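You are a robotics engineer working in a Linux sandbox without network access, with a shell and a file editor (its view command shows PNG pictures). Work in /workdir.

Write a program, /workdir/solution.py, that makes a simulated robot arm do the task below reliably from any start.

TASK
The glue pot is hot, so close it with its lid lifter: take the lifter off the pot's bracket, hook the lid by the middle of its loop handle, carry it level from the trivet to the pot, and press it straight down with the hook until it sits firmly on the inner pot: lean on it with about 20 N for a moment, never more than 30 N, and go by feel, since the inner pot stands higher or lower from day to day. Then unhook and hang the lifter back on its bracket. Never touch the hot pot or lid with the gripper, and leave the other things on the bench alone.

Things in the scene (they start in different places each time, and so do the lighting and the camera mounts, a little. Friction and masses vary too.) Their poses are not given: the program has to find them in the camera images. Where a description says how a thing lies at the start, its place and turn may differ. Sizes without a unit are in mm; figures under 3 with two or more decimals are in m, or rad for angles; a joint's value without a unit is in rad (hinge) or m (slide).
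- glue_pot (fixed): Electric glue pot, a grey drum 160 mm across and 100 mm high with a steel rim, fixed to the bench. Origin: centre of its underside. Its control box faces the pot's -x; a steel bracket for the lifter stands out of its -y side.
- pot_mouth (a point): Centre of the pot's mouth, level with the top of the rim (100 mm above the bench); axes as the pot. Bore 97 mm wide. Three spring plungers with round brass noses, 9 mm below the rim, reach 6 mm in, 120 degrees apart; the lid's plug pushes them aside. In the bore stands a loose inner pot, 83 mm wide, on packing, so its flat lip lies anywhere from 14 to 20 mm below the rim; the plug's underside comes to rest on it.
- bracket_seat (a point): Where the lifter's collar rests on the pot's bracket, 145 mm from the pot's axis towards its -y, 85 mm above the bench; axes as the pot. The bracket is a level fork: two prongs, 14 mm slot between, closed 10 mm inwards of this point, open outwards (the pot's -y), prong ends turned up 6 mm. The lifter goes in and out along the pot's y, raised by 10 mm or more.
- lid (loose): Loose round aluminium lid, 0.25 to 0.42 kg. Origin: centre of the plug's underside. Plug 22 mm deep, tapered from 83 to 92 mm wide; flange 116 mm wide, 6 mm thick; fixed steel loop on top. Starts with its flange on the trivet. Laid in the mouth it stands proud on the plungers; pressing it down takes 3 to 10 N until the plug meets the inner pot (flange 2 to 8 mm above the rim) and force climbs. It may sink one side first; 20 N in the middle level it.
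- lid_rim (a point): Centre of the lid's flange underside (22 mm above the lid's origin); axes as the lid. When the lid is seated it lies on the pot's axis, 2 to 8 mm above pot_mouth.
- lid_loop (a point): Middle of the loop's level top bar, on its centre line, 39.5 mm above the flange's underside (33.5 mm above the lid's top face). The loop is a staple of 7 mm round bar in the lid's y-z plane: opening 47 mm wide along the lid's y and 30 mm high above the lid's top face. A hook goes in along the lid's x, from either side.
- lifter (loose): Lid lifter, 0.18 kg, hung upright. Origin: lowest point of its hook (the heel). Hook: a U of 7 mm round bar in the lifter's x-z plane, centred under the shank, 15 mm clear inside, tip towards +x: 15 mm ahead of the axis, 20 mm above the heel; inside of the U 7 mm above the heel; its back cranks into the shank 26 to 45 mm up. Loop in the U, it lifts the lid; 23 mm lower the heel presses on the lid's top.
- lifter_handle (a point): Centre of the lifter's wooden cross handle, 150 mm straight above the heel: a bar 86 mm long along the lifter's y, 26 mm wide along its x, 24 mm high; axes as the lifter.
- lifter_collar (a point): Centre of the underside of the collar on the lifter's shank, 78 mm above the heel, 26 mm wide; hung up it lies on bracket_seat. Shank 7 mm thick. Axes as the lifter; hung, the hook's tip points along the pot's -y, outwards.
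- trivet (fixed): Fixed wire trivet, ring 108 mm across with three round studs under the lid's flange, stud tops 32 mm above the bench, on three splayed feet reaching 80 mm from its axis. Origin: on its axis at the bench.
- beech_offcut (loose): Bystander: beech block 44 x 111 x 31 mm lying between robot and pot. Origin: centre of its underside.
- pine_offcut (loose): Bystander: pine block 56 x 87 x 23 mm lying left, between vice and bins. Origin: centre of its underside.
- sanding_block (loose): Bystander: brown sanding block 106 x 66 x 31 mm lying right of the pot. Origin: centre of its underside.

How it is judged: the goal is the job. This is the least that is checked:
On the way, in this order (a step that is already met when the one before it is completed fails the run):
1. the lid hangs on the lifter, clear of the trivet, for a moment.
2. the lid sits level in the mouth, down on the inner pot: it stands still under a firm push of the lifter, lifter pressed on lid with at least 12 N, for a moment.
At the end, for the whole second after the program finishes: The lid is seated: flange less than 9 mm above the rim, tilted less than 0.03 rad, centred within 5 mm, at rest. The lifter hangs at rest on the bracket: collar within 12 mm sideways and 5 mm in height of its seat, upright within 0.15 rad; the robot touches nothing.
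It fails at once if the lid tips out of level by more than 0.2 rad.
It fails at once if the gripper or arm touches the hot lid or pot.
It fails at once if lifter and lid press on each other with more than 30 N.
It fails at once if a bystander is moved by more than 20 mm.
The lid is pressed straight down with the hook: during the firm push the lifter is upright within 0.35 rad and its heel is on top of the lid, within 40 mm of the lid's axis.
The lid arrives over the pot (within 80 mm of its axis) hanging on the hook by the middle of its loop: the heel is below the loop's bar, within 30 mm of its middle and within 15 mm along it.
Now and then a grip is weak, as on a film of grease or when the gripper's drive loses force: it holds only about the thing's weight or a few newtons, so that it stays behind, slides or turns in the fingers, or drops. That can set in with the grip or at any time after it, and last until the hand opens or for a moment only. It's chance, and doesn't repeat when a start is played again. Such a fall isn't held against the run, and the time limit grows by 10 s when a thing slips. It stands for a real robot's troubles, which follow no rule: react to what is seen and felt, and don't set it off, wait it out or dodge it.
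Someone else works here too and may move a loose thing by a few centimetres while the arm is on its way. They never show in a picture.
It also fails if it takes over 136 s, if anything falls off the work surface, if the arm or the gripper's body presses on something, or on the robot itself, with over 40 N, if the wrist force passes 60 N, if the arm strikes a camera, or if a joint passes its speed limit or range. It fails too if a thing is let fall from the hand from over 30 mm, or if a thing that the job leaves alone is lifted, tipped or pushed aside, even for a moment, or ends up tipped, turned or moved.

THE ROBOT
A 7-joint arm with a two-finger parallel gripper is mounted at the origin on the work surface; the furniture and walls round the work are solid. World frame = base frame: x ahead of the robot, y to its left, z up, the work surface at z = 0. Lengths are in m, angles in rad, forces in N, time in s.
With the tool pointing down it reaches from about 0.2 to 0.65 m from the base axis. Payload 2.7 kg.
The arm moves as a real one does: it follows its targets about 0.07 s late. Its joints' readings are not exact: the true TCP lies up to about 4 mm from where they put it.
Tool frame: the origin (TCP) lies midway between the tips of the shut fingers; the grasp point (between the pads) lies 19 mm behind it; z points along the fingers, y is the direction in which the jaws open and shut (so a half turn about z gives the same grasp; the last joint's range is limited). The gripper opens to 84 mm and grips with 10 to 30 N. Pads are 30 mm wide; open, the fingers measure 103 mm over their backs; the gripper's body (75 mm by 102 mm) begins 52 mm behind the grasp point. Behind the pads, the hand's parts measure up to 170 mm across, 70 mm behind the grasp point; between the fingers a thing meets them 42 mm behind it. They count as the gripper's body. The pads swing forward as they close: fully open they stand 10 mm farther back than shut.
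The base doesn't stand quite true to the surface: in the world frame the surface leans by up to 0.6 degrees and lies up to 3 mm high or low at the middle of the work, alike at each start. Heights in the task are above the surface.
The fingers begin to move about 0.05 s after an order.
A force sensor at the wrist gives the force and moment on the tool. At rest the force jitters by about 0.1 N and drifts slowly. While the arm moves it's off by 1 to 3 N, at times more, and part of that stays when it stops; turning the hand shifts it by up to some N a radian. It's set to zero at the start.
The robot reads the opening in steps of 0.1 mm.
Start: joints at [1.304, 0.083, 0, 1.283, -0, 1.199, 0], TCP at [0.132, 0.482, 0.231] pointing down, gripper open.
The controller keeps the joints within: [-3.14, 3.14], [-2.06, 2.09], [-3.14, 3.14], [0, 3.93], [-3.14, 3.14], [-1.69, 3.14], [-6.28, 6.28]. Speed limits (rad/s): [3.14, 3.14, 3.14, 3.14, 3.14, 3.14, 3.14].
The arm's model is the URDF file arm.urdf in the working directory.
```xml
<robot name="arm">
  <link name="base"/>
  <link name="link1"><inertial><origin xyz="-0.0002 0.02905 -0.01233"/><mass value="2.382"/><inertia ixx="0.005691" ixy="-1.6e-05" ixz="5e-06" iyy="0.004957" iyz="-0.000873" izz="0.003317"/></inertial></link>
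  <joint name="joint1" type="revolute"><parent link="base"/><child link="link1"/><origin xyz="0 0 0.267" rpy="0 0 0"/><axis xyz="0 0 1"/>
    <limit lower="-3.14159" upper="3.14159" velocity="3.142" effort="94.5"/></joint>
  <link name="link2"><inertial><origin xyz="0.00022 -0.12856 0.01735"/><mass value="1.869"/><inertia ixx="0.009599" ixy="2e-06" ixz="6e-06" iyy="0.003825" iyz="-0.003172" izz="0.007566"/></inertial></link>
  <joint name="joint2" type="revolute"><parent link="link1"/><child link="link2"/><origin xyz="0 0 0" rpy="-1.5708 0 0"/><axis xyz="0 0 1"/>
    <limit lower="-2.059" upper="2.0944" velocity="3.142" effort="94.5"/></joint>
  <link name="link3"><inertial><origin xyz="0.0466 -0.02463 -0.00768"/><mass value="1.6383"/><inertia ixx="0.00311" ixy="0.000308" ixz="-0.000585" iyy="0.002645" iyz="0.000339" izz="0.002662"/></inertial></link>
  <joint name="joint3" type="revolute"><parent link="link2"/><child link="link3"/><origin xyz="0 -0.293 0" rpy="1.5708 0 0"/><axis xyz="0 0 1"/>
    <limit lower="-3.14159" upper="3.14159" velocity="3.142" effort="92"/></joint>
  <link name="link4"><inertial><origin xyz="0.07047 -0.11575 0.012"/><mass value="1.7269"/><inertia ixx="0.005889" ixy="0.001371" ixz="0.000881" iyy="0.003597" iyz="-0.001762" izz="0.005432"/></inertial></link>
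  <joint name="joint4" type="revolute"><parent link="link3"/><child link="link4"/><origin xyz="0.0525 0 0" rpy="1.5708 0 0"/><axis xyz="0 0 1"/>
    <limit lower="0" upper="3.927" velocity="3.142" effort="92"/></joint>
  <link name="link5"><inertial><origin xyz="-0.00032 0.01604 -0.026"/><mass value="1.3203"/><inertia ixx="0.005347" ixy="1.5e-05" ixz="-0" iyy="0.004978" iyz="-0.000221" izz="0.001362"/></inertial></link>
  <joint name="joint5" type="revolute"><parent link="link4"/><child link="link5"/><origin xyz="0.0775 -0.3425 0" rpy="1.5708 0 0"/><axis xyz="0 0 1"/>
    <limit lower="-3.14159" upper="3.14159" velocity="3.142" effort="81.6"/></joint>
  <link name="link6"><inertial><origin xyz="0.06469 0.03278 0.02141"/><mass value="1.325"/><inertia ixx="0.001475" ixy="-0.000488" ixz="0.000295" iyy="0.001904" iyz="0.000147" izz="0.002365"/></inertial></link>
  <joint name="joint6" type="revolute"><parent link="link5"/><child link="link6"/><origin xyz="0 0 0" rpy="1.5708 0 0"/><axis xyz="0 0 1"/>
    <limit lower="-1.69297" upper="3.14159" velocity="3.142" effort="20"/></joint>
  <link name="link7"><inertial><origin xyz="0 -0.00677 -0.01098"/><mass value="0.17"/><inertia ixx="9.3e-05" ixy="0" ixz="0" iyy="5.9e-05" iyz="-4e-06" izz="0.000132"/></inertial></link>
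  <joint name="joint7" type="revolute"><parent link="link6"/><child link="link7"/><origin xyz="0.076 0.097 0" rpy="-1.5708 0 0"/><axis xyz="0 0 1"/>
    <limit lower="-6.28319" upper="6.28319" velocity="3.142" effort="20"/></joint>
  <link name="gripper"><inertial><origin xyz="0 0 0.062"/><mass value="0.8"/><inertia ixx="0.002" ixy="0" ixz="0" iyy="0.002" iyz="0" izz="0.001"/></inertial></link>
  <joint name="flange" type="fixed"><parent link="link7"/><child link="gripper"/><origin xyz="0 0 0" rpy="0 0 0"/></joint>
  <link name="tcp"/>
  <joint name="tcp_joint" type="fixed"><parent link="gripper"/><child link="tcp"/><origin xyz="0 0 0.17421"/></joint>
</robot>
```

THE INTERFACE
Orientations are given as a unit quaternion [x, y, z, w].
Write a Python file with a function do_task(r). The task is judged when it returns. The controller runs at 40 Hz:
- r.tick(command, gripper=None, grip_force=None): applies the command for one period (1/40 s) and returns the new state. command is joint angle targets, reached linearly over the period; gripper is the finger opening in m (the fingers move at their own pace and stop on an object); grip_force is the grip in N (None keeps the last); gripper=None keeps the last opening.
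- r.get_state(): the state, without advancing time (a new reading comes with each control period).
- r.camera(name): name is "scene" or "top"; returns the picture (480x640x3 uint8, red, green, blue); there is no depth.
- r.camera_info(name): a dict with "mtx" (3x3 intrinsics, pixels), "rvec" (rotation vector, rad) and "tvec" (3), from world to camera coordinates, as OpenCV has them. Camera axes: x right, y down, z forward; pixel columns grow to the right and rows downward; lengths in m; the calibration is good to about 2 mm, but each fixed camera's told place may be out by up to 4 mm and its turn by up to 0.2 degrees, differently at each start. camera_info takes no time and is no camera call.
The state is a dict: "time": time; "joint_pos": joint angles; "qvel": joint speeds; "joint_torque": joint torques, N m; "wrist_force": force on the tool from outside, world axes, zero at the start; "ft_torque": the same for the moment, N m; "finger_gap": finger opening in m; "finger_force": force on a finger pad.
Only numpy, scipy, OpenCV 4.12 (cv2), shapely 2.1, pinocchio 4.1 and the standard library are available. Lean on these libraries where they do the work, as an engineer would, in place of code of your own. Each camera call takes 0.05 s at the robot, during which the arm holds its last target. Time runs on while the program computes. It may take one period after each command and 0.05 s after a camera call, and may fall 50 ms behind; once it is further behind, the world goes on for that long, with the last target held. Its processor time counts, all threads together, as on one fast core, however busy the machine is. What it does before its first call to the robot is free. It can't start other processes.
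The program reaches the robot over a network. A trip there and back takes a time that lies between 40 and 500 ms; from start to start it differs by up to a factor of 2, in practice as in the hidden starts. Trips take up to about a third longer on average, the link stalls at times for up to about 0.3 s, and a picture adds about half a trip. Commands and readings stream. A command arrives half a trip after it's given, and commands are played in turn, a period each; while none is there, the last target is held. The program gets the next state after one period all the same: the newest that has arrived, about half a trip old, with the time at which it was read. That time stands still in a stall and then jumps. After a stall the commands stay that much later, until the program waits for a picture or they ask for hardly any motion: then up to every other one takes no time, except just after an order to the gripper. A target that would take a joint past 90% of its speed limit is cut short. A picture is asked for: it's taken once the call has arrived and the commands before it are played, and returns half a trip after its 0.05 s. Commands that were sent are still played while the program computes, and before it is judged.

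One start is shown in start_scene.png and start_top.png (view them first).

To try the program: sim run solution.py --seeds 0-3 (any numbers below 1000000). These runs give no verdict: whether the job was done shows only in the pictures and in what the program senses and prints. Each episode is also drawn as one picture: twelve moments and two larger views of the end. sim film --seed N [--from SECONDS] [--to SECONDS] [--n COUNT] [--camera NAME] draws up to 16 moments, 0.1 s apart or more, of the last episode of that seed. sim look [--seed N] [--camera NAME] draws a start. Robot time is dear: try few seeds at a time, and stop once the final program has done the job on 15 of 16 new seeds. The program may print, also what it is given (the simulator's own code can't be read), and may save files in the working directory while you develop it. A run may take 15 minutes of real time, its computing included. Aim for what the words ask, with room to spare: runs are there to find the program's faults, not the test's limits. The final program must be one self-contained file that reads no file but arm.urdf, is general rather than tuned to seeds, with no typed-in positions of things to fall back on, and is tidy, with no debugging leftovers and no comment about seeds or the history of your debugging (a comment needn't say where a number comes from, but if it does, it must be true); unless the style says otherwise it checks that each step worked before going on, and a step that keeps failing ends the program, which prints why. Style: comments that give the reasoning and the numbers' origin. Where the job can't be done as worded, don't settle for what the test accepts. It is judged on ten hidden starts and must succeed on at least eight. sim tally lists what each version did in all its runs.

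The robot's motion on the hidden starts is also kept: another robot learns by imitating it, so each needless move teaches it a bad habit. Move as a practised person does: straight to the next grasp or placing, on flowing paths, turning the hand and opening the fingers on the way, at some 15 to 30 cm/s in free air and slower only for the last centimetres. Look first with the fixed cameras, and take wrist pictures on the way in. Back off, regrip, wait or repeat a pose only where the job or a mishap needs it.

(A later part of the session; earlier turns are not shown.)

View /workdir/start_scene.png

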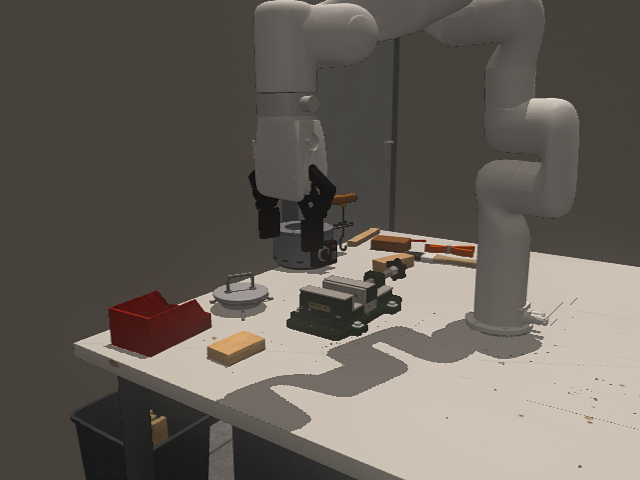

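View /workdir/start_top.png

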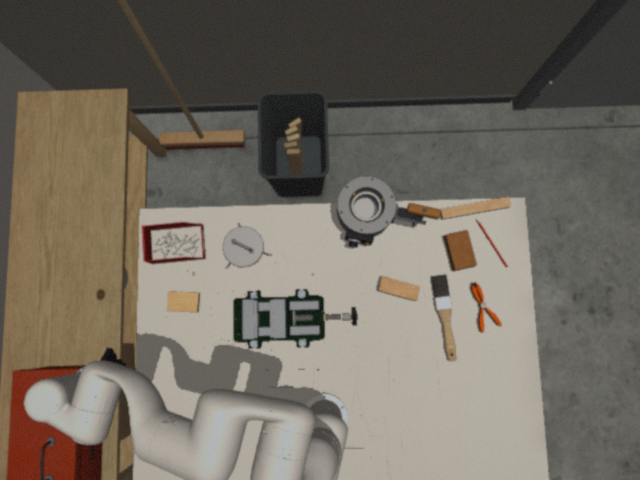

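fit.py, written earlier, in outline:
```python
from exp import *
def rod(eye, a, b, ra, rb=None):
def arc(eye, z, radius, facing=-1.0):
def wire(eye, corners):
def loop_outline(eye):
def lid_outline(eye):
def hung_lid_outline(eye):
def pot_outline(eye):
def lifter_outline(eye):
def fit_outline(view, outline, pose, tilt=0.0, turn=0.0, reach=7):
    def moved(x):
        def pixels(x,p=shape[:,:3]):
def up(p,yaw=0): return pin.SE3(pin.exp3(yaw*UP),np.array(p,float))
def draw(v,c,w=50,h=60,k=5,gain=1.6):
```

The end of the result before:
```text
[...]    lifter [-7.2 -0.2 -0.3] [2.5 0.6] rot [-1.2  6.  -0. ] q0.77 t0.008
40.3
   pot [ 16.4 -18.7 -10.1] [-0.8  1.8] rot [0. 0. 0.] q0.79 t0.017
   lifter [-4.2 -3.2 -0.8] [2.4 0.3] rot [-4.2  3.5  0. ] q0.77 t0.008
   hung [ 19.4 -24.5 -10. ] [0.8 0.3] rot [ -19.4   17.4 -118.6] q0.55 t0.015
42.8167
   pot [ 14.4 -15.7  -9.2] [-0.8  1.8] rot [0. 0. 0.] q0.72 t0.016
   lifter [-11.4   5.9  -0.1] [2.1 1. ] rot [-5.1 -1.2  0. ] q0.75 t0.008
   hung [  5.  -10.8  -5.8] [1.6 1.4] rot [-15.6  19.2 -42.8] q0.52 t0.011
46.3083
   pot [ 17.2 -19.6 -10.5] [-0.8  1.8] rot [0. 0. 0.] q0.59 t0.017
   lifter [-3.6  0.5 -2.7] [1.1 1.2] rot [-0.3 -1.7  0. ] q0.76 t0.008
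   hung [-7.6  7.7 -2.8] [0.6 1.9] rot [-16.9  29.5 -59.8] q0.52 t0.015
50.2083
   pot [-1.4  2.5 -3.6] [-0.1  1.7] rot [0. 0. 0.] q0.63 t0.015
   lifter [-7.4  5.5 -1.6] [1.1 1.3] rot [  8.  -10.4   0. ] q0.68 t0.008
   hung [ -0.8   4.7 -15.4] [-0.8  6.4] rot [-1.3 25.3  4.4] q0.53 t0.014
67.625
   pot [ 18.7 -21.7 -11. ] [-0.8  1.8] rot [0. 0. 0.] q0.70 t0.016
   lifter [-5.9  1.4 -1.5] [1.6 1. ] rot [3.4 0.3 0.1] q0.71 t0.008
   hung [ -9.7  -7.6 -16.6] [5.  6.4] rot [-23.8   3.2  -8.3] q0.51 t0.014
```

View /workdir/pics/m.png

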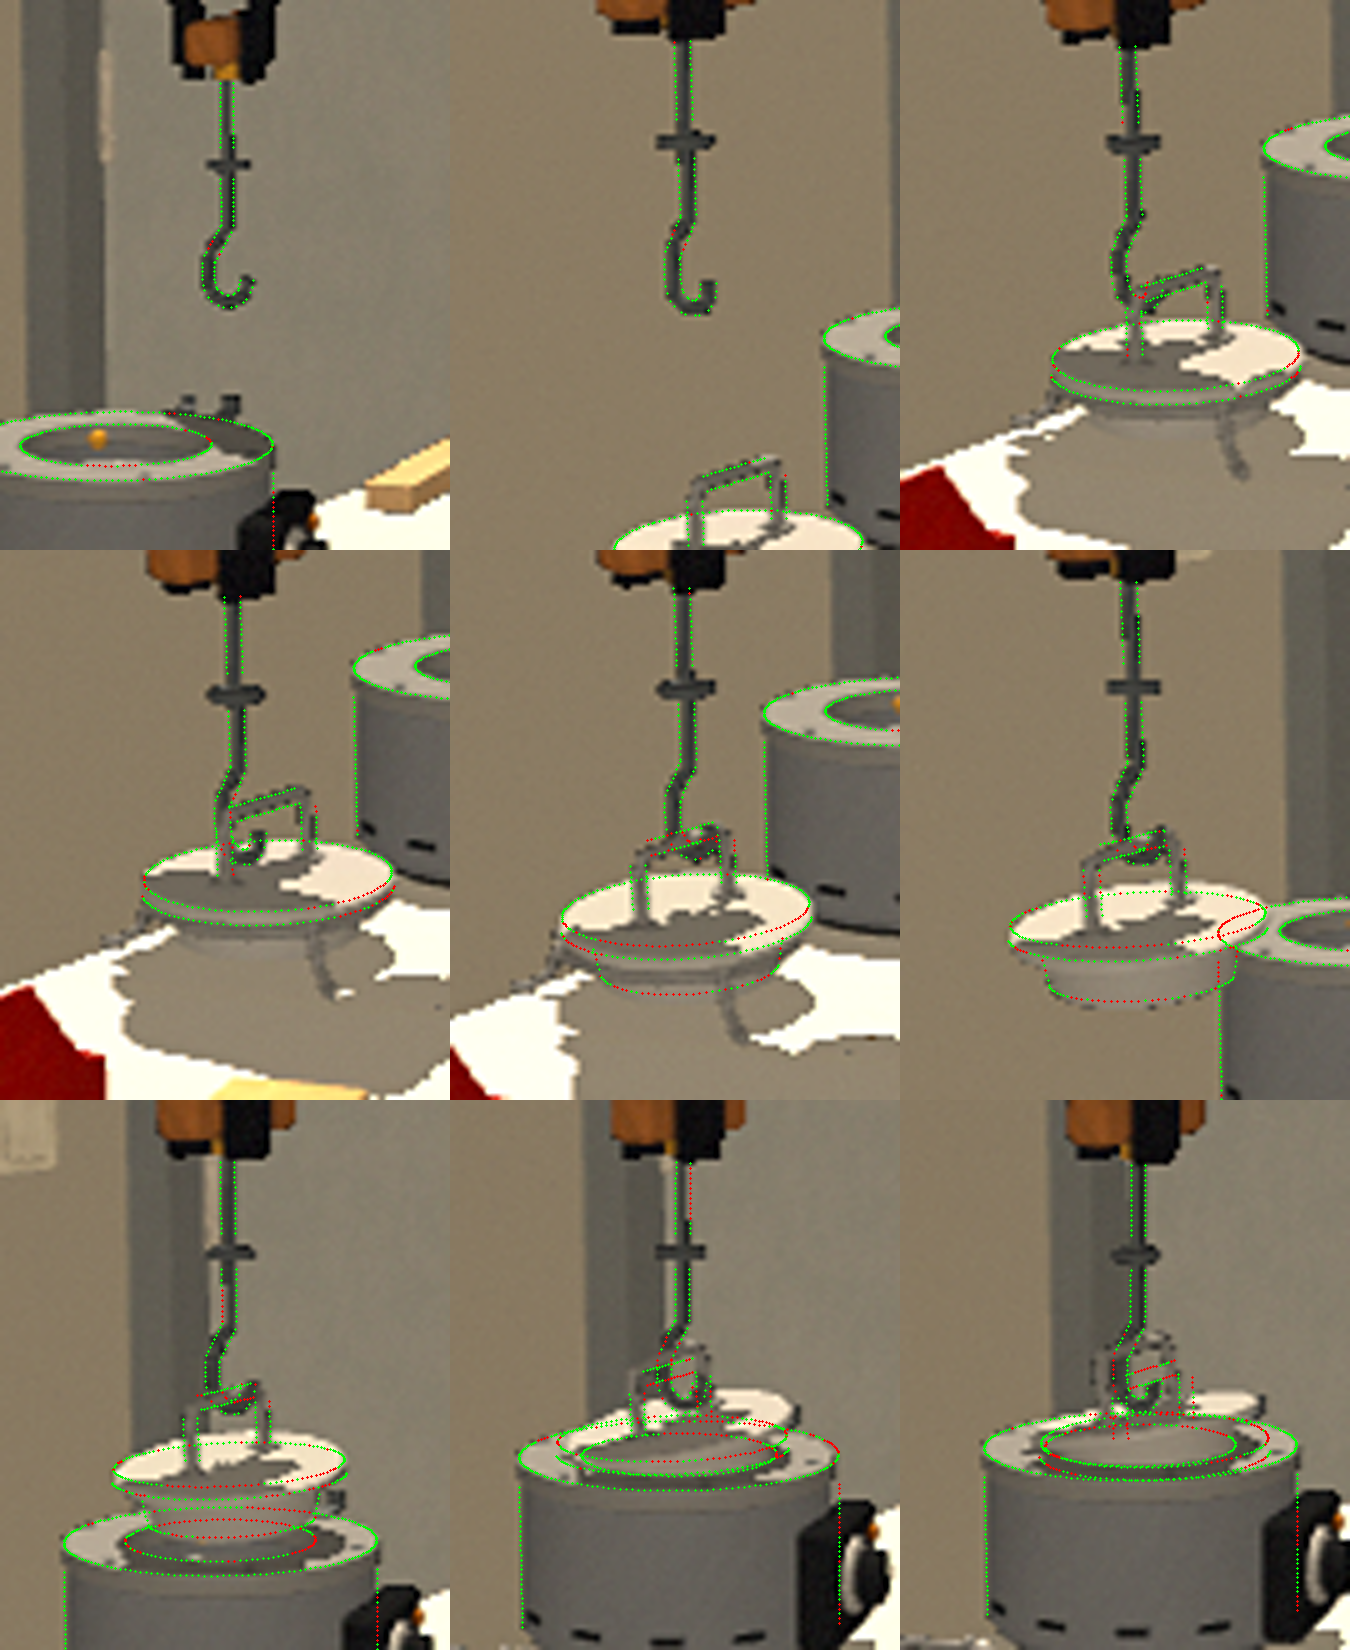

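```bash
cd /workdir; cat > t3.py <<'E'
from fit import *
import pickle
np.set_printoptions(precision=3,suppress=True,linewidth=160)
log,pics=pickle.load(open("data/exp_1.pkl","rb"))
t=np.array([l[2]['time'] for l in log])
def avg(a,b):
    L=[l for l,tt in zip(log,t) if a<tt<b]
    return [np.mean([l[2][k] for l in L],0) for k in('joint_pos','wrist_force','ft_torque','joint_torque')]+[np.mean([l[0] for l in L],0)]
for a,b in ((66.5,67.2),(49.6,49.8),(34.6,34.84),(45.7,45.9),(39.6,39.85),(18.7,18.94)):
    q,f,m,tau,c=avg(a,b)
    J=pin.computeFrameJacobian(M,DD,q,M.getFrameId("gripper"),pin.LOCAL_WORLD_ALIGNED)
    T=J.T@np.r_[f-[.3,.25,.05],m-[.015,0,0]]; print(T,(q-c)*1e3,(T/(q-c)).round(0))
for a,b in((7.6,8.9),(8.9,9.9),(36.2,37.2),(38,39.4),(47,49.3)):
  print()
  for l,tt in list(zip(log,t))[::2]:
    if a<tt<b: s=l[2];print("%.2f"%tt,(fk(s['joint_pos']).act(.131*UP)*1e3).round(1),s['wrist_force'].round(1),s['ft_torque'],s['finger_gap'].__round__(4),round(s['finger_force'],1))
E
python3 t3.py
```

```text
[ -0.097 -10.567  -0.118   8.476  -0.144  -1.64    0.002] [ 0.06  -7.774  0.037  6.406 -0.092 -4.07  -0.01 ] [-1608.  1359. -3207.  1323.  1566.   403.  -240.]
[ 0.055 -0.631  0.065  1.521  0.063 -1.296 -0.023] [ 0.134 -0.43   0.14   1.134  0.073 -3.234 -0.077] [ 412. 1466.  466. 1342.  854.  401.  301.]
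[-0.019 -2.329 -0.025  1.201 -0.011  0.258  0.017] [ 0.034 -1.698  0.029  0.925  0.004  0.611  0.033] [ -548.  1371.  -862.  1298. -2459.   422.   520.]
[-0.1    3.135 -0.086 -2.49   0.009  0.422  0.002] [-0.047  2.293 -0.004 -1.862  0.031  1.04  -0.001] [ 2122.  1367. 20383.  1337.   275.   406. -1258.]
[ 0.002  2.957  0.01  -2.205  0.027  0.305 -0.002] [-0.01   2.212 -0.001 -1.665  0.027  0.728 -0.007] [  -218.   1337. -10297.   1324.    999.    419.    222.]
[-0.083  1.016 -0.069 -0.786 -0.015  0.151 -0.   ] [ 0.009  0.761 -0.002 -0.566  0.008  0.314 -0.001] [-9002.  1336. 33039.  1390. -1873.   481.   164.]

7.66 [ 575.8 -187.7    7. ] [0.3 0.4 0.2] [-0.001  0.004 -0.007] 0.06 0.0
7.72 [ 575.8 -187.7    7. ] [0.5 0.4 0.1] [ 0.011  0.001 -0.007] 0.06 0.0
7.76 [ 575.8 -187.7    7. ] [0.5 0.4 0. ] [ 0.007 -0.01  -0.007] 0.06 0.0
7.81 [ 575.8 -187.7    7. ] [0.5 0.4 0. ] [ 0.001 -0.002 -0.008] 0.06 0.0
7.86 [ 575.8 -187.7    7. ] [0.6 0.4 0.1] [ 0.007 -0.    -0.009] 0.06 0.0
7.92 [ 575.8 -187.7    7. ] [0.4 0.4 0.1] [ 0.011 -0.006 -0.005] 0.06 0.0
7.96 [ 575.8 -187.7    7. ] [ 0.6  0.4 -0.1] [-0.    -0.007 -0.015] 0.0553 0.0
8.02 [ 575.8 -187.7    7. ] [0.5 0.4 0.1] [ 0.003 -0.004 -0.011] 0.0465 0.0
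8.06 [ 575.8 -187.7    7. ] [0.4 0.5 0.1] [ 0.01  -0.006 -0.009] 0.0404 0.0
8.12 [ 575.8 -187.7    7. ] [2.3 1.1 0.7] [ 0.096 -0.161 -0.011] 0.0316 0.3
8.17 [ 576.  -187.6    7.1] [-2.   0.9  2. ] [-0.015  0.335 -0.025] 0.0254 31.9
8.22 [ 575.9 -187.7    7.1] [0.7 0.6 0.2] [-0.001 -0.008 -0.002] 0.0254 31.3
8.27 [ 575.9 -187.7    7.1] [0.5 0.5 0.4] [-0.016  0.005 -0.   ] 0.0254 31.4
8.32 [ 575.9 -187.7    7.1] [0.4 0.4 0.4] [-0.012  0.003 -0.009] 0.0254 31.4
8.36 [ 575.9 -187.7    7.1] [0.6 0.4 0.4] [-0.002  0.005 -0.006] 0.0254 31.4
8.42 [ 575.9 -187.7    7.1] [0.5 0.5 0.5] [-0.004  0.014 -0.008] 0.0254 31.4
8.47 [ 575.9 -187.7    7.1] [0.6 0.4 0.5] [-0.004  0.005 -0.006] 0.0254 31.4
8.52 [ 575.9 -187.7    7.1] [0.4 0.5 0.6] [-0.011 -0.001 -0.009] 0.0254 31.4
8.57 [ 575.9 -187.7    7.1] [0.4 0.5 0.5] [-0.013  0.01  -0.005] 0.0254 31.4
8.61 [ 575.9 -187.7    7.1] [0.5 0.5 0.5] [-0.014  0.007 -0.011] 0.0254 31.4
8.66 [ 575.9 -187.7    7.1] [0.5 0.4 0.5] [-0.009 -0.006 -0.001] 0.0254 31.4
8.71 [ 576.  -187.7    7.1] [2.  0.1 0.5] [ 0.026 -0.186  0.006] 0.0254 30.4
8.76 [ 576.  -187.7    7.2] [0.5 0.6 0.5] [ 0.009 -0.015 -0.005] 0.0254 30.5
8.81 [ 575.9 -187.7    7.1] [ 0.6  0.4 -0.5] [-0.015  0.001 -0.008] 0.0256 20.4

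9.65 [ 575.9 -187.7    7.2] [0.3 0.5 0.6] [ 0.022  0.015 -0.007] 0.0253 33.6
9.68 [ 575.9 -187.7    7.2] [0.2 0.5 0.6] [0.019 0.01  0.001] 0.0253 33.6
9.73 [ 575.9 -187.7    7.2] [0.3 0.5 0.7] [ 0.023  0.011 -0.005] 0.0253 33.6
9.80 [ 575.9 -187.7    7.2] [0.2 0.5 0.7] [0.023 0.002 0.   ] 0.0253 33.6
9.84 [ 575.9 -187.7    7.2] [0.2 0.5 0.7] [ 0.021  0.004 -0.007] 0.0253 33.6

36.23 [553.9 137.9  38.5] [ 0.3  0.1 -1.7] [ 0.016 -0.021 -0.001] 0.0253 33.2
36.28 [553.  137.9  38.5] [ 0.3  0.7 -1.9] [ 0.021 -0.024  0.002] 0.0253 33.2
36.33 [552.  137.9  38.5] [ 0.6 -0.2 -2.1] [ 0.012 -0.023 -0.007] 0.0253 33.2
36.38 [550.5 137.9  38.5] [ 0.7 -0.8 -1.2] [ 0.01  -0.023 -0.006] 0.0253 33.2
36.43 [548.3 137.9  38.5] [ 0.6 -0.7 -1.8] [ 0.01  -0.013  0.007] 0.0253 33.2
36.48 [546.2 138.   38.5] [ 0.4 -0.2 -1.7] [ 0.017 -0.014 -0.006] 0.0253 33.2
36.52 [544.8 138.   38.5] [ 0.5 -0.2 -2.1] [ 0.01  -0.015  0.005] 0.0253 33.2
36.58 [541.7 138.1  38.5] [-0.5 -0.  -1.5] [ 0.015 -0.009 -0.005] 0.0253 33.2
36.62 [539.9 138.1  38.5] [-0.2  0.1 -1.4] [0.021 0.001 0.002] 0.0253 33.2
36.67 [537.8 138.2  38.5] [ 0.  -0.4 -0.9] [ 0.015 -0.    -0.005] 0.0253 33.2
36.73 [535.9 138.2  38.5] [ 0.3  0.4 -1.4] [ 0.023 -0.002 -0.003] 0.0253 33.2
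36.78 [534.  138.2  38.6] [ 0.5  0.2 -2.3] [ 0.009  0.003 -0.019] 0.0253 33.2
36.83 [533.1 138.3  38.6] [ 0.7 -0.2 -2.4] [-0.001 -0.315  0.016] 0.0253 33.2
36.88 [532.3 138.3  38.8] [ 0.7 -0.4 -1.6] [ 0.007 -0.265  0.008] 0.0253 33.2
36.93 [531.9 138.3  38.9] [ 1.1  0.3 -1.4] [ 0.015 -0.26   0.005] 0.0253 33.2
36.98 [531.6 138.3  39. ] [ 0.9  0.1 -1.1] [ 0.011 -0.246  0.   ] 0.0253 33.2
37.02 [531.5 138.3  39. ] [ 1.1  0.  -1.1] [ 0.019 -0.242  0.006] 0.0253 33.2
37.08 [531.5 138.3  39. ] [ 1.2 -0.  -1.1] [ 0.017 -0.238  0.003] 0.0253 33.2
37.12 [531.5 138.3  38.9] [ 1.1  0.  -1.3] [ 0.02  -0.233  0.002] 0.0253 33.2
37.18 [531.5 138.3  38.9] [ 1.1  0.1 -1.2] [ 0.015 -0.223 -0.003] 0.0253 33.2

38.02 [531.5 138.3  38.9] [ 1.1 -0.  -1.2] [ 0.021 -0.215 -0.002] 0.0253 33.2
38.08 [531.5 138.3  38.9] [ 1.1  0.1 -1.2] [ 0.016 -0.226  0.005] 0.0253 33.2
38.14 [531.5 138.3  38.9] [ 1.1  0.  -1.3] [ 0.021 -0.234 -0.002] 0.0253 33.2
38.18 [531.5 138.3  39. ] [ 1.4  0.2 -1.6] [ 0.012 -0.245  0.001] 0.0253 33.2
38.23 [531.4 138.3  39.1] [ 1.5  0.1 -1.8] [ 0.017 -0.21  -0.007] 0.0253 33.2
38.29 [531.3 138.3  39.5] [ 1.5 -0.2 -1.7] [ 0.007 -0.184 -0.001] 0.0253 33.2
38.34 [531.2 138.3  39.9] [ 1.  -0.1 -1.5] [ 0.016 -0.126 -0.005] 0.0253 33.2
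38.39 [531.1 138.2  40.5] [ 0.7 -0.2 -1.6] [ 0.02  -0.072 -0.015] 0.0253 33.2
38.44 [531.  138.2  41.2] [ 0.3  0.9 -1.6] [ 0.02  -0.009 -0.001] 0.0253 33.2
38.49 [530.9 138.2  42.1] [ 0.6  0.3 -1.8] [ 0.019 -0.004 -0.008] 0.0253 33.2
38.54 [530.9 138.3  43.1] [ 1.1  0.7 -1.9] [ 0.023 -0.011  0.002] 0.0253 33.2
38.58 [530.9 138.3  44. ] [ 0.5  0.5 -2.3] [ 0.026  0.002 -0.002] 0.0253 33.2
38.64 [530.9 138.3  45.5] [ 0.7  0.7 -2. ] [ 0.014 -0.013 -0.012] 0.0253 33.2
38.69 [530.9 138.3  47. ] [ 0.4  0.5 -1.7] [ 0.018 -0.011  0.003] 0.0253 33.2
38.74 [530.9 138.3  48.5] [ 0.1  0.1 -1.2] [ 0.021 -0.002 -0.006] 0.0253 33.2
38.78 [530.9 138.3  49.8] [ 0.3  0.  -1.3] [ 0.021 -0.004 -0.007] 0.0253 33.2
38.83 [530.9 138.3  51.4] [ 0.2 -0.  -1.7] [ 0.013 -0.007  0.   ] 0.0253 33.2
38.89 [531.  138.3  53.2] [-0.4  0.1 -2.6] [ 0.02  -0.008 -0.006] 0.0253 33.2
38.93 [531.  138.3  54.5] [ 0.1  0.7 -1.9] [ 0.023 -0.01  -0.004] 0.0253 33.2
38.99 [531.  138.3  56.2] [-0.3  0.3 -1.7] [ 0.011 -0.009 -0.007] 0.0253 33.2
39.03 [531.  138.3  57.3] [-0.4  1.1 -1.6] [ 0.022 -0.01  -0.007] 0.0253 33.2
39.08 [531.1 138.3  58.6] [ 1.   0.6 -4.2] [ 0.032 -0.269  0.001] 0.0253 32.8
39.14 [530.6 138.2  59.4] [-0.   0.2 -5.4] [ 0.019 -0.056 -0.01 ] 0.0253 32.5
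39.19 [530.4 138.1  60.1] [ 0.9  0.7 -5.2] [ 0.058 -0.121 -0.007] 0.0253 32.6
39.24 [530.2 138.1  60.7] [ 0.1  0.8 -5.4] [ 0.079 -0.066  0.   ] 0.0253 32.5
39.29 [530.1 138.1  61.2] [-0.   0.5 -5.5] [ 0.068 -0.058 -0.004] 0.0253 32.5
39.34 [530.1 138.1  61.6] [ 0.2  0.7 -5.6] [ 0.058 -0.079 -0.002] 0.0253 32.5
39.39 [530.1 138.1  62. ] [-0.   0.5 -5.5] [ 0.066 -0.06  -0.008] 0.0253 32.5

47.03 [530.3 -49.4 162.1] [ 0.2  0.2 -5.8] [ 0.037 -0.027  0.   ] 0.0253 32.5
47.09 [530.3 -49.4 162.1] [ 0.4  0.1 -5.8] [ 0.042 -0.02  -0.004] 0.0253 32.5
47.13 [530.3 -49.4 162.1] [ 0.2  0.2 -5.8] [ 0.039 -0.021 -0.005] 0.0253 32.5
47.18 [530.3 -49.4 162. ] [ 0.2 -0.  -5.8] [ 0.042 -0.022  0.003] 0.0253 32.5
47.24 [530.3 -49.4 161.9] [ 0.3  0.2 -5.6] [ 0.038 -0.026  0.003] 0.0253 32.5
47.28 [530.3 -49.4 161.7] [ 0.1  0.3 -5.6] [ 0.034 -0.027  0.   ] 0.0253 32.5
47.34 [530.3 -49.4 161.4] [ 0.3 -0.  -5.4] [ 0.033 -0.027  0.003] 0.0253 32.5
47.39 [530.3 -49.4 161. ] [ 0.2 -0.3 -5.6] [ 0.04  -0.019 -0.001] 0.0253 32.5
47.44 [530.3 -49.4 160.5] [ 0.2 -0.2 -5.2] [ 0.044 -0.015 -0.004] 0.0253 32.5
47.49 [530.3 -49.4 160. ] [ 0.4 -0.1 -5.4] [ 0.041 -0.028 -0.002] 0.0253 32.5
47.54 [530.3 -49.4 159.3] [ 0.8  0.1 -5.2] [ 0.034 -0.024 -0.001] 0.0253 32.5
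47.59 [530.3 -49.4 158.5] [ 0.3 -0.3 -5.4] [ 0.046 -0.019  0.005] 0.0253 32.5
47.64 [530.3 -49.4 157.6] [ 0.3 -0.2 -5.5] [ 0.03  -0.023 -0.004] 0.0253 32.5
47.69 [530.3 -49.4 156.6] [ 0.   0.2 -5.6] [ 0.038 -0.03  -0.004] 0.0253 32.5
47.73 [530.3 -49.4 155.7] [-0.1  0.9 -5.3] [ 0.046 -0.022 -0.009] 0.0253 32.5
47.78 [530.3 -49.4 154.6] [ 0.   1.  -5.2] [ 0.045 -0.024 -0.005] 0.0253 32.5
47.84 [530.3 -49.4 153.1] [ 0.3 -0.  -5.1] [ 0.04  -0.028  0.003] 0.0253 32.5
47.89 [530.3 -49.4 151.7] [ 0.2  0.5 -5.2] [ 0.038 -0.03   0.002] 0.0253 32.5
47.93 [530.3 -49.4 150.6] [ 0.6 -0.1 -5.5] [ 0.043 -0.022  0.   ] 0.0253 32.5
47.99 [530.2 -49.4 148.8] [ 0.6  0.1 -4.9] [ 0.044 -0.03   0.007] 0.0253 32.5
48.04 [530.3 -49.4 147.3] [ 0.8 -0.  -4.8] [ 0.052 -0.058 -0.005] 0.0253 32.5
48.08 [530.3 -49.4 146. ] [ 1.1 -0.8 -5.2] [ 0.045 -0.063 -0.004] 0.0253 32.5
48.12 [530.5 -49.4 144.8] [ 1.4 -0.2 -4.2] [ 0.096 -0.279  0.014] 0.0253 32.6
48.19 [530.8 -49.4 142.8] [ 2.2  0.6 -4.7] [ 0.065 -0.23  -0.008] 0.0253 32.7
48.23 [530.9 -49.5 141.6] [ 1.5  0.  -3.1] [ 0.001 -0.32   0.01 ] 0.0253 32.9
48.28 [531.3 -49.6 140.2] [ 1.7 -0.5 -2.2] [-0.09  -0.34   0.002] 0.0253 33.1
48.33 [531.5 -49.7 138.9] [ 1.5 -0.6 -1.5] [-0.078 -0.445  0.007] 0.0253 33.2
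48.39 [531.9 -49.7 137.3] [ 1.9  0.5 -1.6] [-0.045 -0.522  0.006] 0.0253 33.2
48.44 [532.1 -49.7 135.8] [ 1.5 -0.  -1.1] [-0.035 -0.517  0.008] 0.0253 33.2
48.49 [532.1 -49.6 134.3] [ 1.4  0.  -1. ] [-0.028 -0.507  0.014] 0.0253 33.2
48.54 [532.1 -49.6 132.7] [ 2.2  0.  -0.9] [-0.023 -0.498  0.009] 0.0253 33.2
48.59 [532.1 -49.6 131.2] [ 2.4 -0.2 -1.1] [-0.026 -0.479  0.023] 0.0253 33.2
48.63 [532.1 -49.6 130. ] [ 0.9 -0.1 -1.4] [-0.029 -0.465  0.018] 0.0253 33.2
48.69 [532.  -49.6 128.4] [ 1.9 -0.1 -2. ] [-0.026 -0.454  0.009] 0.0253 33.2
48.73 [532.  -49.6 127.3] [ 1.8 -0.4 -1.5] [-0.028 -0.455  0.016] 0.0253 33.2
48.77 [532.  -49.6 126.3] [ 2.5  0.1 -1.7] [-0.03  -0.434  0.009] 0.0253 33.2
48.84 [532.1 -49.6 124.8] [ 2.3 -0.1 -0.2] [-0.023 -0.562  0.017] 0.0253 33.3
48.88 [532.3 -49.6 124.1] [ 2.5 -0.1  0.1] [-0.009 -0.608  0.   ] 0.0253 33.4
48.93 [532.5 -49.6 123.4] [ 2.7  0.3 -0. ] [ 0.004 -0.671  0.017] 0.0253 33.4
48.99 [532.8 -49.6 122.7] [3.  0.3 0.2] [-0.007 -0.75   0.017] 0.0253 33.4
49.03 [532.9 -49.6 122.2] [ 3.3 -0.3  0.6] [-0.006 -0.8    0.018] 0.0253 33.4
49.08 [533.  -49.6 121.6] [ 3.2 -0.3  0.7] [-0.01  -0.849  0.029] 0.0253 33.4
49.14 [533.2 -49.6 121.2] [ 3.5 -0.3  0.7] [-0.006 -0.884  0.025] 0.0253 33.4
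49.19 [533.3 -49.6 120.8] [ 3.7 -0.2  0.4] [-0.005 -0.915  0.03 ] 0.0253 33.4
49.24 [533.3 -49.6 120.6] [3.9 0.2 0.5] [-0.003 -0.936  0.025] 0.0253 33.4
49.28 [533.4 -49.6 120.4] [3.6 0.2 0.7] [-0.006 -0.935  0.027] 0.0253 33.4
```

```bash
cd /workdir; cat > t4.py <<'E'
from fit import *
import pickle
np.set_printoptions(precision=1,suppress=True,linewidth=160)
def depart(view,c,th,frac):
    for _ in range(2):
        rr=np.arange(.046,.063,.00025)
        col=gaussian_filter1d(view.colours(view.project(c+SPOKES[:,None]*rr[:,None])),1,axis=0,mode="wrap")
        face=np.median(col[:,:12].reshape(-1,3),0)
        d=np.linalg.norm(col-face,axis=2)/np.linalg.norm(face)
        off=d>th+frac*d.max(1,keepdims=True); k=off.argmax(1); ok=k>0
        f=least_squares(lambda x:(SPOKES[:,:2]@x[:2]+x[2]-rr[k]*1e3)[ok],[0,0,55],loss="cauchy",f_scale=.8)
        c=c+np.r_[f.x[:2],0]/1e3
    return c,f.x[2],np.median(abs(f.fun))
E=[]
for i in range(16):
    d=pickle.load(open(f"data/s{i}.pkl","rb")); v=View(d['top'],d['top_info']);w=View(d['scene'],d['scene_info'])
    s,a,b=find_pot(v); sl,l,yaw=find_lid(v,a[0])
    P=fit_outline(w,pot_outline,up(a[0]))[0].translation; du=(w.project(P)-w.project(a[0]))
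    L,q=fit_outline(w,lid_outline,up(l[0],yaw-np.pi/2),0,.15)
    g=fit_outline(v,lambda e:np.vstack([arc(e,0,.0565),loop_outline(e)]),up(l[0],yaw-np.pi/2),0,.15,2)[0].translation; g=v.eye+(g-v.eye)*(.038-v.eye[2])/(g[2]-v.eye[2])
    C=[l,depart(v,l[0],.04,0),depart(v,l[0],.025,.25),(g,0,0)]
    e=[((w.project(L.translation)-w.project(c[0]))-du)[0]*2.2 for c in C];E.append(e)
    # screws
    an=np.radians(np.arange(0,60,.25)); rs=np.arange(.066,.076,.001)
    S=np.array([v.colours(v.project(a[0]+r*heading(an[:,None]+np.arange(6)*np.pi/3))).mean((1,2)) for r in rs]); k=np.unravel_index(S.argmin(),S.shape)
    print(i,np.array(e),[(c[0]-l[0])[:2]*1e3 for c in C[1:]],np.array([c[1:] for c in C[1:3]]).ravel(),"dyaw %.1f q%.2f"%(np.degrees(pin.log3(L.rotation)[2]-yaw+np.pi/2),q),rs[k[0]].round(3),k[1]/4,du)
print(np.mean(E,0),np.std(E,0).round(2).tolist())
log,pics=pickle.load(open("data/exp_1.pkl","rb"))
out=[]
n,im,info,s,k=[p for p in pics if 15<p[3]['time']<16][0]; v=View(im,info);T=fk(s['joint_pos']);R=T.rotation; L=pin.SE3(np.column_stack([-R[:,1],-R[:,0],-R[:,2]]),T.translation+.131*R[:,2])
def plane(v,T,a,b,ca,cb):
    u,w=np.meshgrid(np.arange(-250,250)/5e3+ca,-np.arange(-250,250)/5e3+cb)
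    im=np.clip(1.7*v.colours(v.project(T.translation+u[...,None]*T.rotation[:,a]+w[...,None]*T.rotation[:,b])),0,255).astype(np.uint8); im[::50,::2]=im[::2,::50]=(255,0,0); return im
out.append(plane(v,fit_outline(v,lifter_outline,L,.01)[0],0,2,0,.04))
for i in (0,2,4):
    d=pickle.load(open(f"data/a{i}.pkl","rb")); v=View(d['top'],d['top_info']);w=View(d['scene'],d['scene_info']); p=find_pot(v)[1][0]
    an=np.radians(np.arange(-30,30,.25)); y=an[v.colours(v.project(p+.071*heading(an[:,None]+np.arange(6)*np.pi/3))).mean((1,2)).argmin()]
    if i!=0: out.append(plane(v,up(p,y)*up([0,-.145,-.015]),1,0,0,0))
    out.append(plane(w,fit_outline(w,pot_outline,up(p,y))[0]*up([0,-.145,-.015]),1,2,0,0))
sheet(out,3)
E
python3 t4.py
```

View /workdir/pics/m.png

```text
0 [2.1 1.6 0.9 1.9] [array([-0.6, -0.1]), array([-0.6, -0.9]), array([-1.2,  1. ])] [53.2  0.2 54.5  0.5] dyaw 6.6 q0.71 0.072 40.25 [3.2 2. ]
1 [-0.6 -0.9  0.  -0.7] [array([-0.1, -0.3]), array([0.8, 0.1]), array([-1. ,  1.1])] [54.1  0.7 56.5  1. ] dyaw -0.9 q0.72 0.072 18.25 [0.  1.7]
2 [2.2 3.1 2.4 1.8] [array([-0.4,  1.6]), array([-0.4,  0.7]), array([-0.1, -0.5])] [54.6  0.8 56.2  0.8] dyaw 1.1 q0.69 0.072 5.75 [0.2 6.5]
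3 [-2.1 -2.4 -2.  -0.4] [array([-1.2,  1. ]), array([-0.3,  0.6]), array([-0.1,  2.7])] [52.6  0.2 54.2  0.3] dyaw -0.3 q0.56 0.072 3.5 [-2.  -0.3]
4 [-2.2 -2.  -2.1 -1.3] [array([-0.7,  1.1]), array([-0.2,  0.4]), array([-0. ,  1.3])] [53.1  0.2 54.6  0.2] dyaw 6.5 q0.67 0.072 43.25 [-1.6 -0.1]
5 [-1.9 -1.2 -1.6 -0.5] [array([0.6, 0.3]), array([0.3, 0.1]), array([-0.7,  2.9])] [52.9  0.2 53.7  0.2] dyaw -0.6 q0.75 0.072 51.25 [-2.4 -0. ]
6 [-0.3  1.   0.4  0.2] [array([0.9, 0.9]), array([0.5, 0.5]), array([0.3, 0.4])] [52.9  0.2 53.9  0.2] dyaw -1.4 q0.71 0.072 55.0 [-2.2 -0.4]
7 [-0.9 -0.4 -0.5  0.8] [array([-0. ,  0.8]), array([0.2, 0.4]), array([0.1, 2.4])] [52.7  0.2 54.2  0.4] dyaw 0.6 q0.70 0.072 50.0 [1.5 1.8]
8 [-1.5 -0.5 -1.1  1.4] [array([0.6, 0.9]), array([0.3, 0.4]), array([2.8, 1.4])] [53.1  0.2 54.   0.2] dyaw 3.9 q0.66 0.072 44.0 [-1.6 -1.1]
9 [0.4 2.2 1.2 3.7] [array([1.6, 0.9]), array([0.8, 0.4]), array([1.8, 2.8])] [52.6  0.2 53.8  0.2] dyaw 0.7 q0.79 0.072 11.0 [1.5 1.5]
10 [ 1.6 -1.  -0.8  1. ] [array([-3. , -0.4]), array([-2.7, -0.4]), array([-2.7,  2.3])] [53.6  0.3 54.2  0.4] dyaw 3.3 q0.65 0.072 45.75 [0.4 0.3]
11 [-1.  -1.  -1.  -1.5] [array([ 0.1, -0. ]), array([ 0.2, -0.1]), array([-0.4, -0.3])] [53.5  0.3 55.1  0.3] dyaw 0.6 q0.62 0.072 41.25 [-1.7  0.4]
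12 [0.6 0.6 0.8 2.7] [array([-0.3,  0.5]), array([-0.1,  0.4]), array([0.1, 3.1])] [52.5  0.2 54.1  0.6] dyaw 6.2 q0.76 0.072 45.0 [ 0.9 -0.4]
13 [0.9 0.1 0.6 1.2] [array([-1.1,  0.1]), array([-0.3, -0.1]), array([-0. ,  0.6])] [53.   0.2 54.5  0.2] dyaw 8.8 q0.74 0.072 1.75 [ 1.3 -0.3]
14 [-0.6 -1.8 -1.8 -1. ] [array([-1.2, -0.5]), array([-0.9, -0.7]), array([-0.2, -0.3])] [54.7  0.8 58.9  0.8] dyaw -1.2 q0.68 0.072 14.75 [-0.8  0.3]
15 [-1.5 -0.7 -1.1  1.8] [array([1. , 0.2]), array([0.5, 0.1]), array([2.4, 2.2])] [53.3  0.2 54.1  0.1] dyaw -1.4 q0.70 0.072 41.75 [2.5 1.7]
[-0.3 -0.2 -0.3  0.7] [1.41, 1.49, 1.25, 1.47]
```

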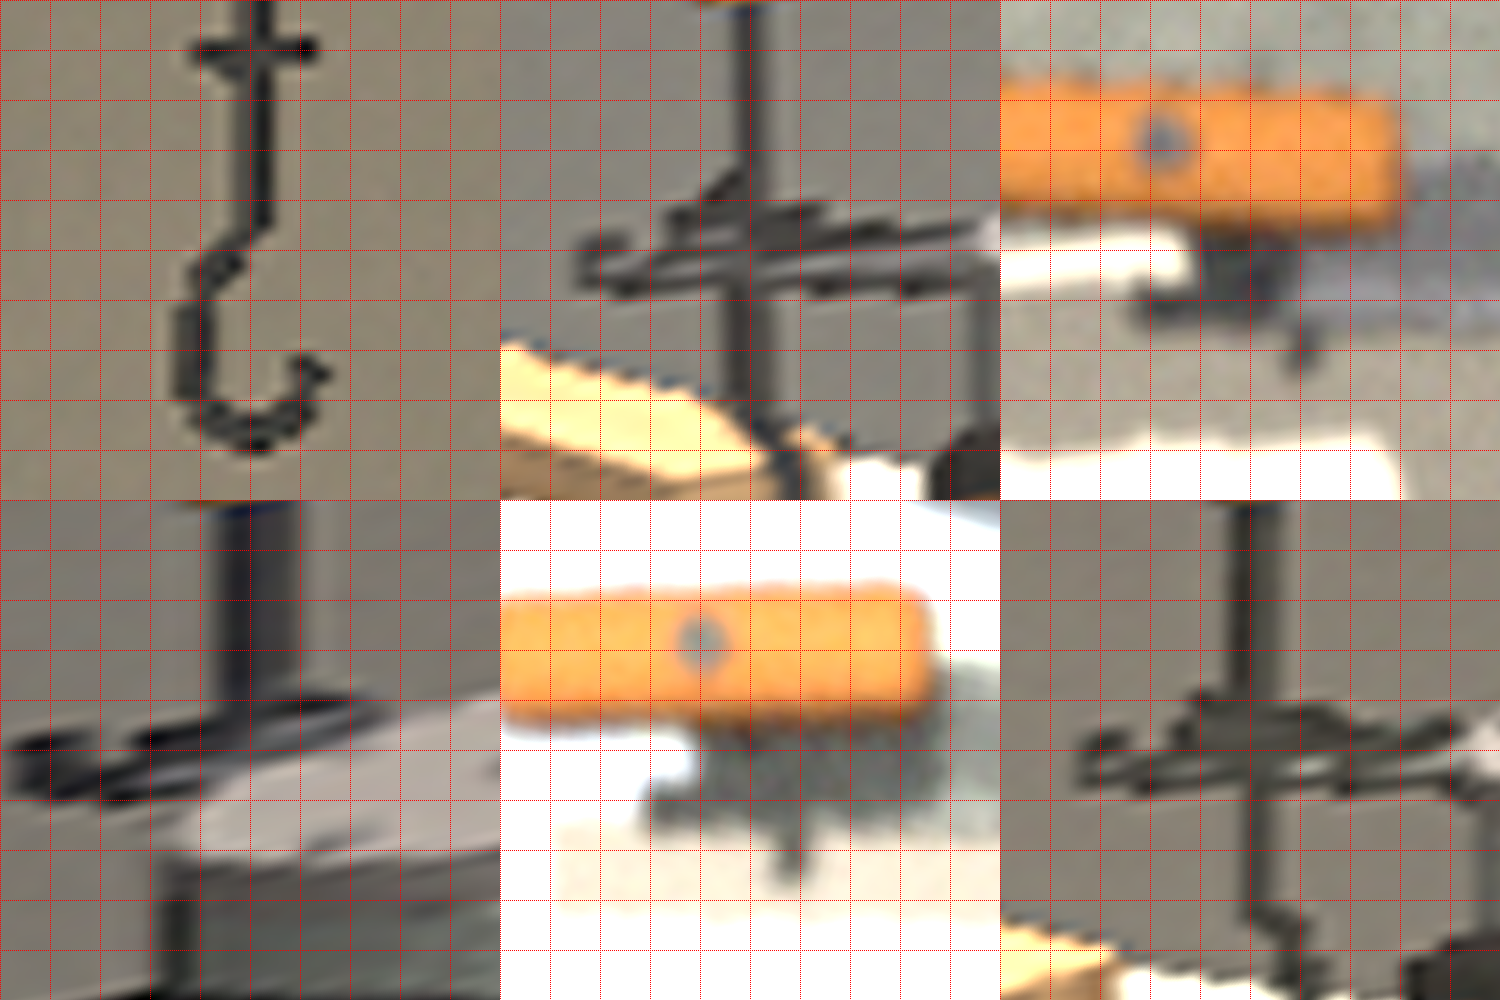

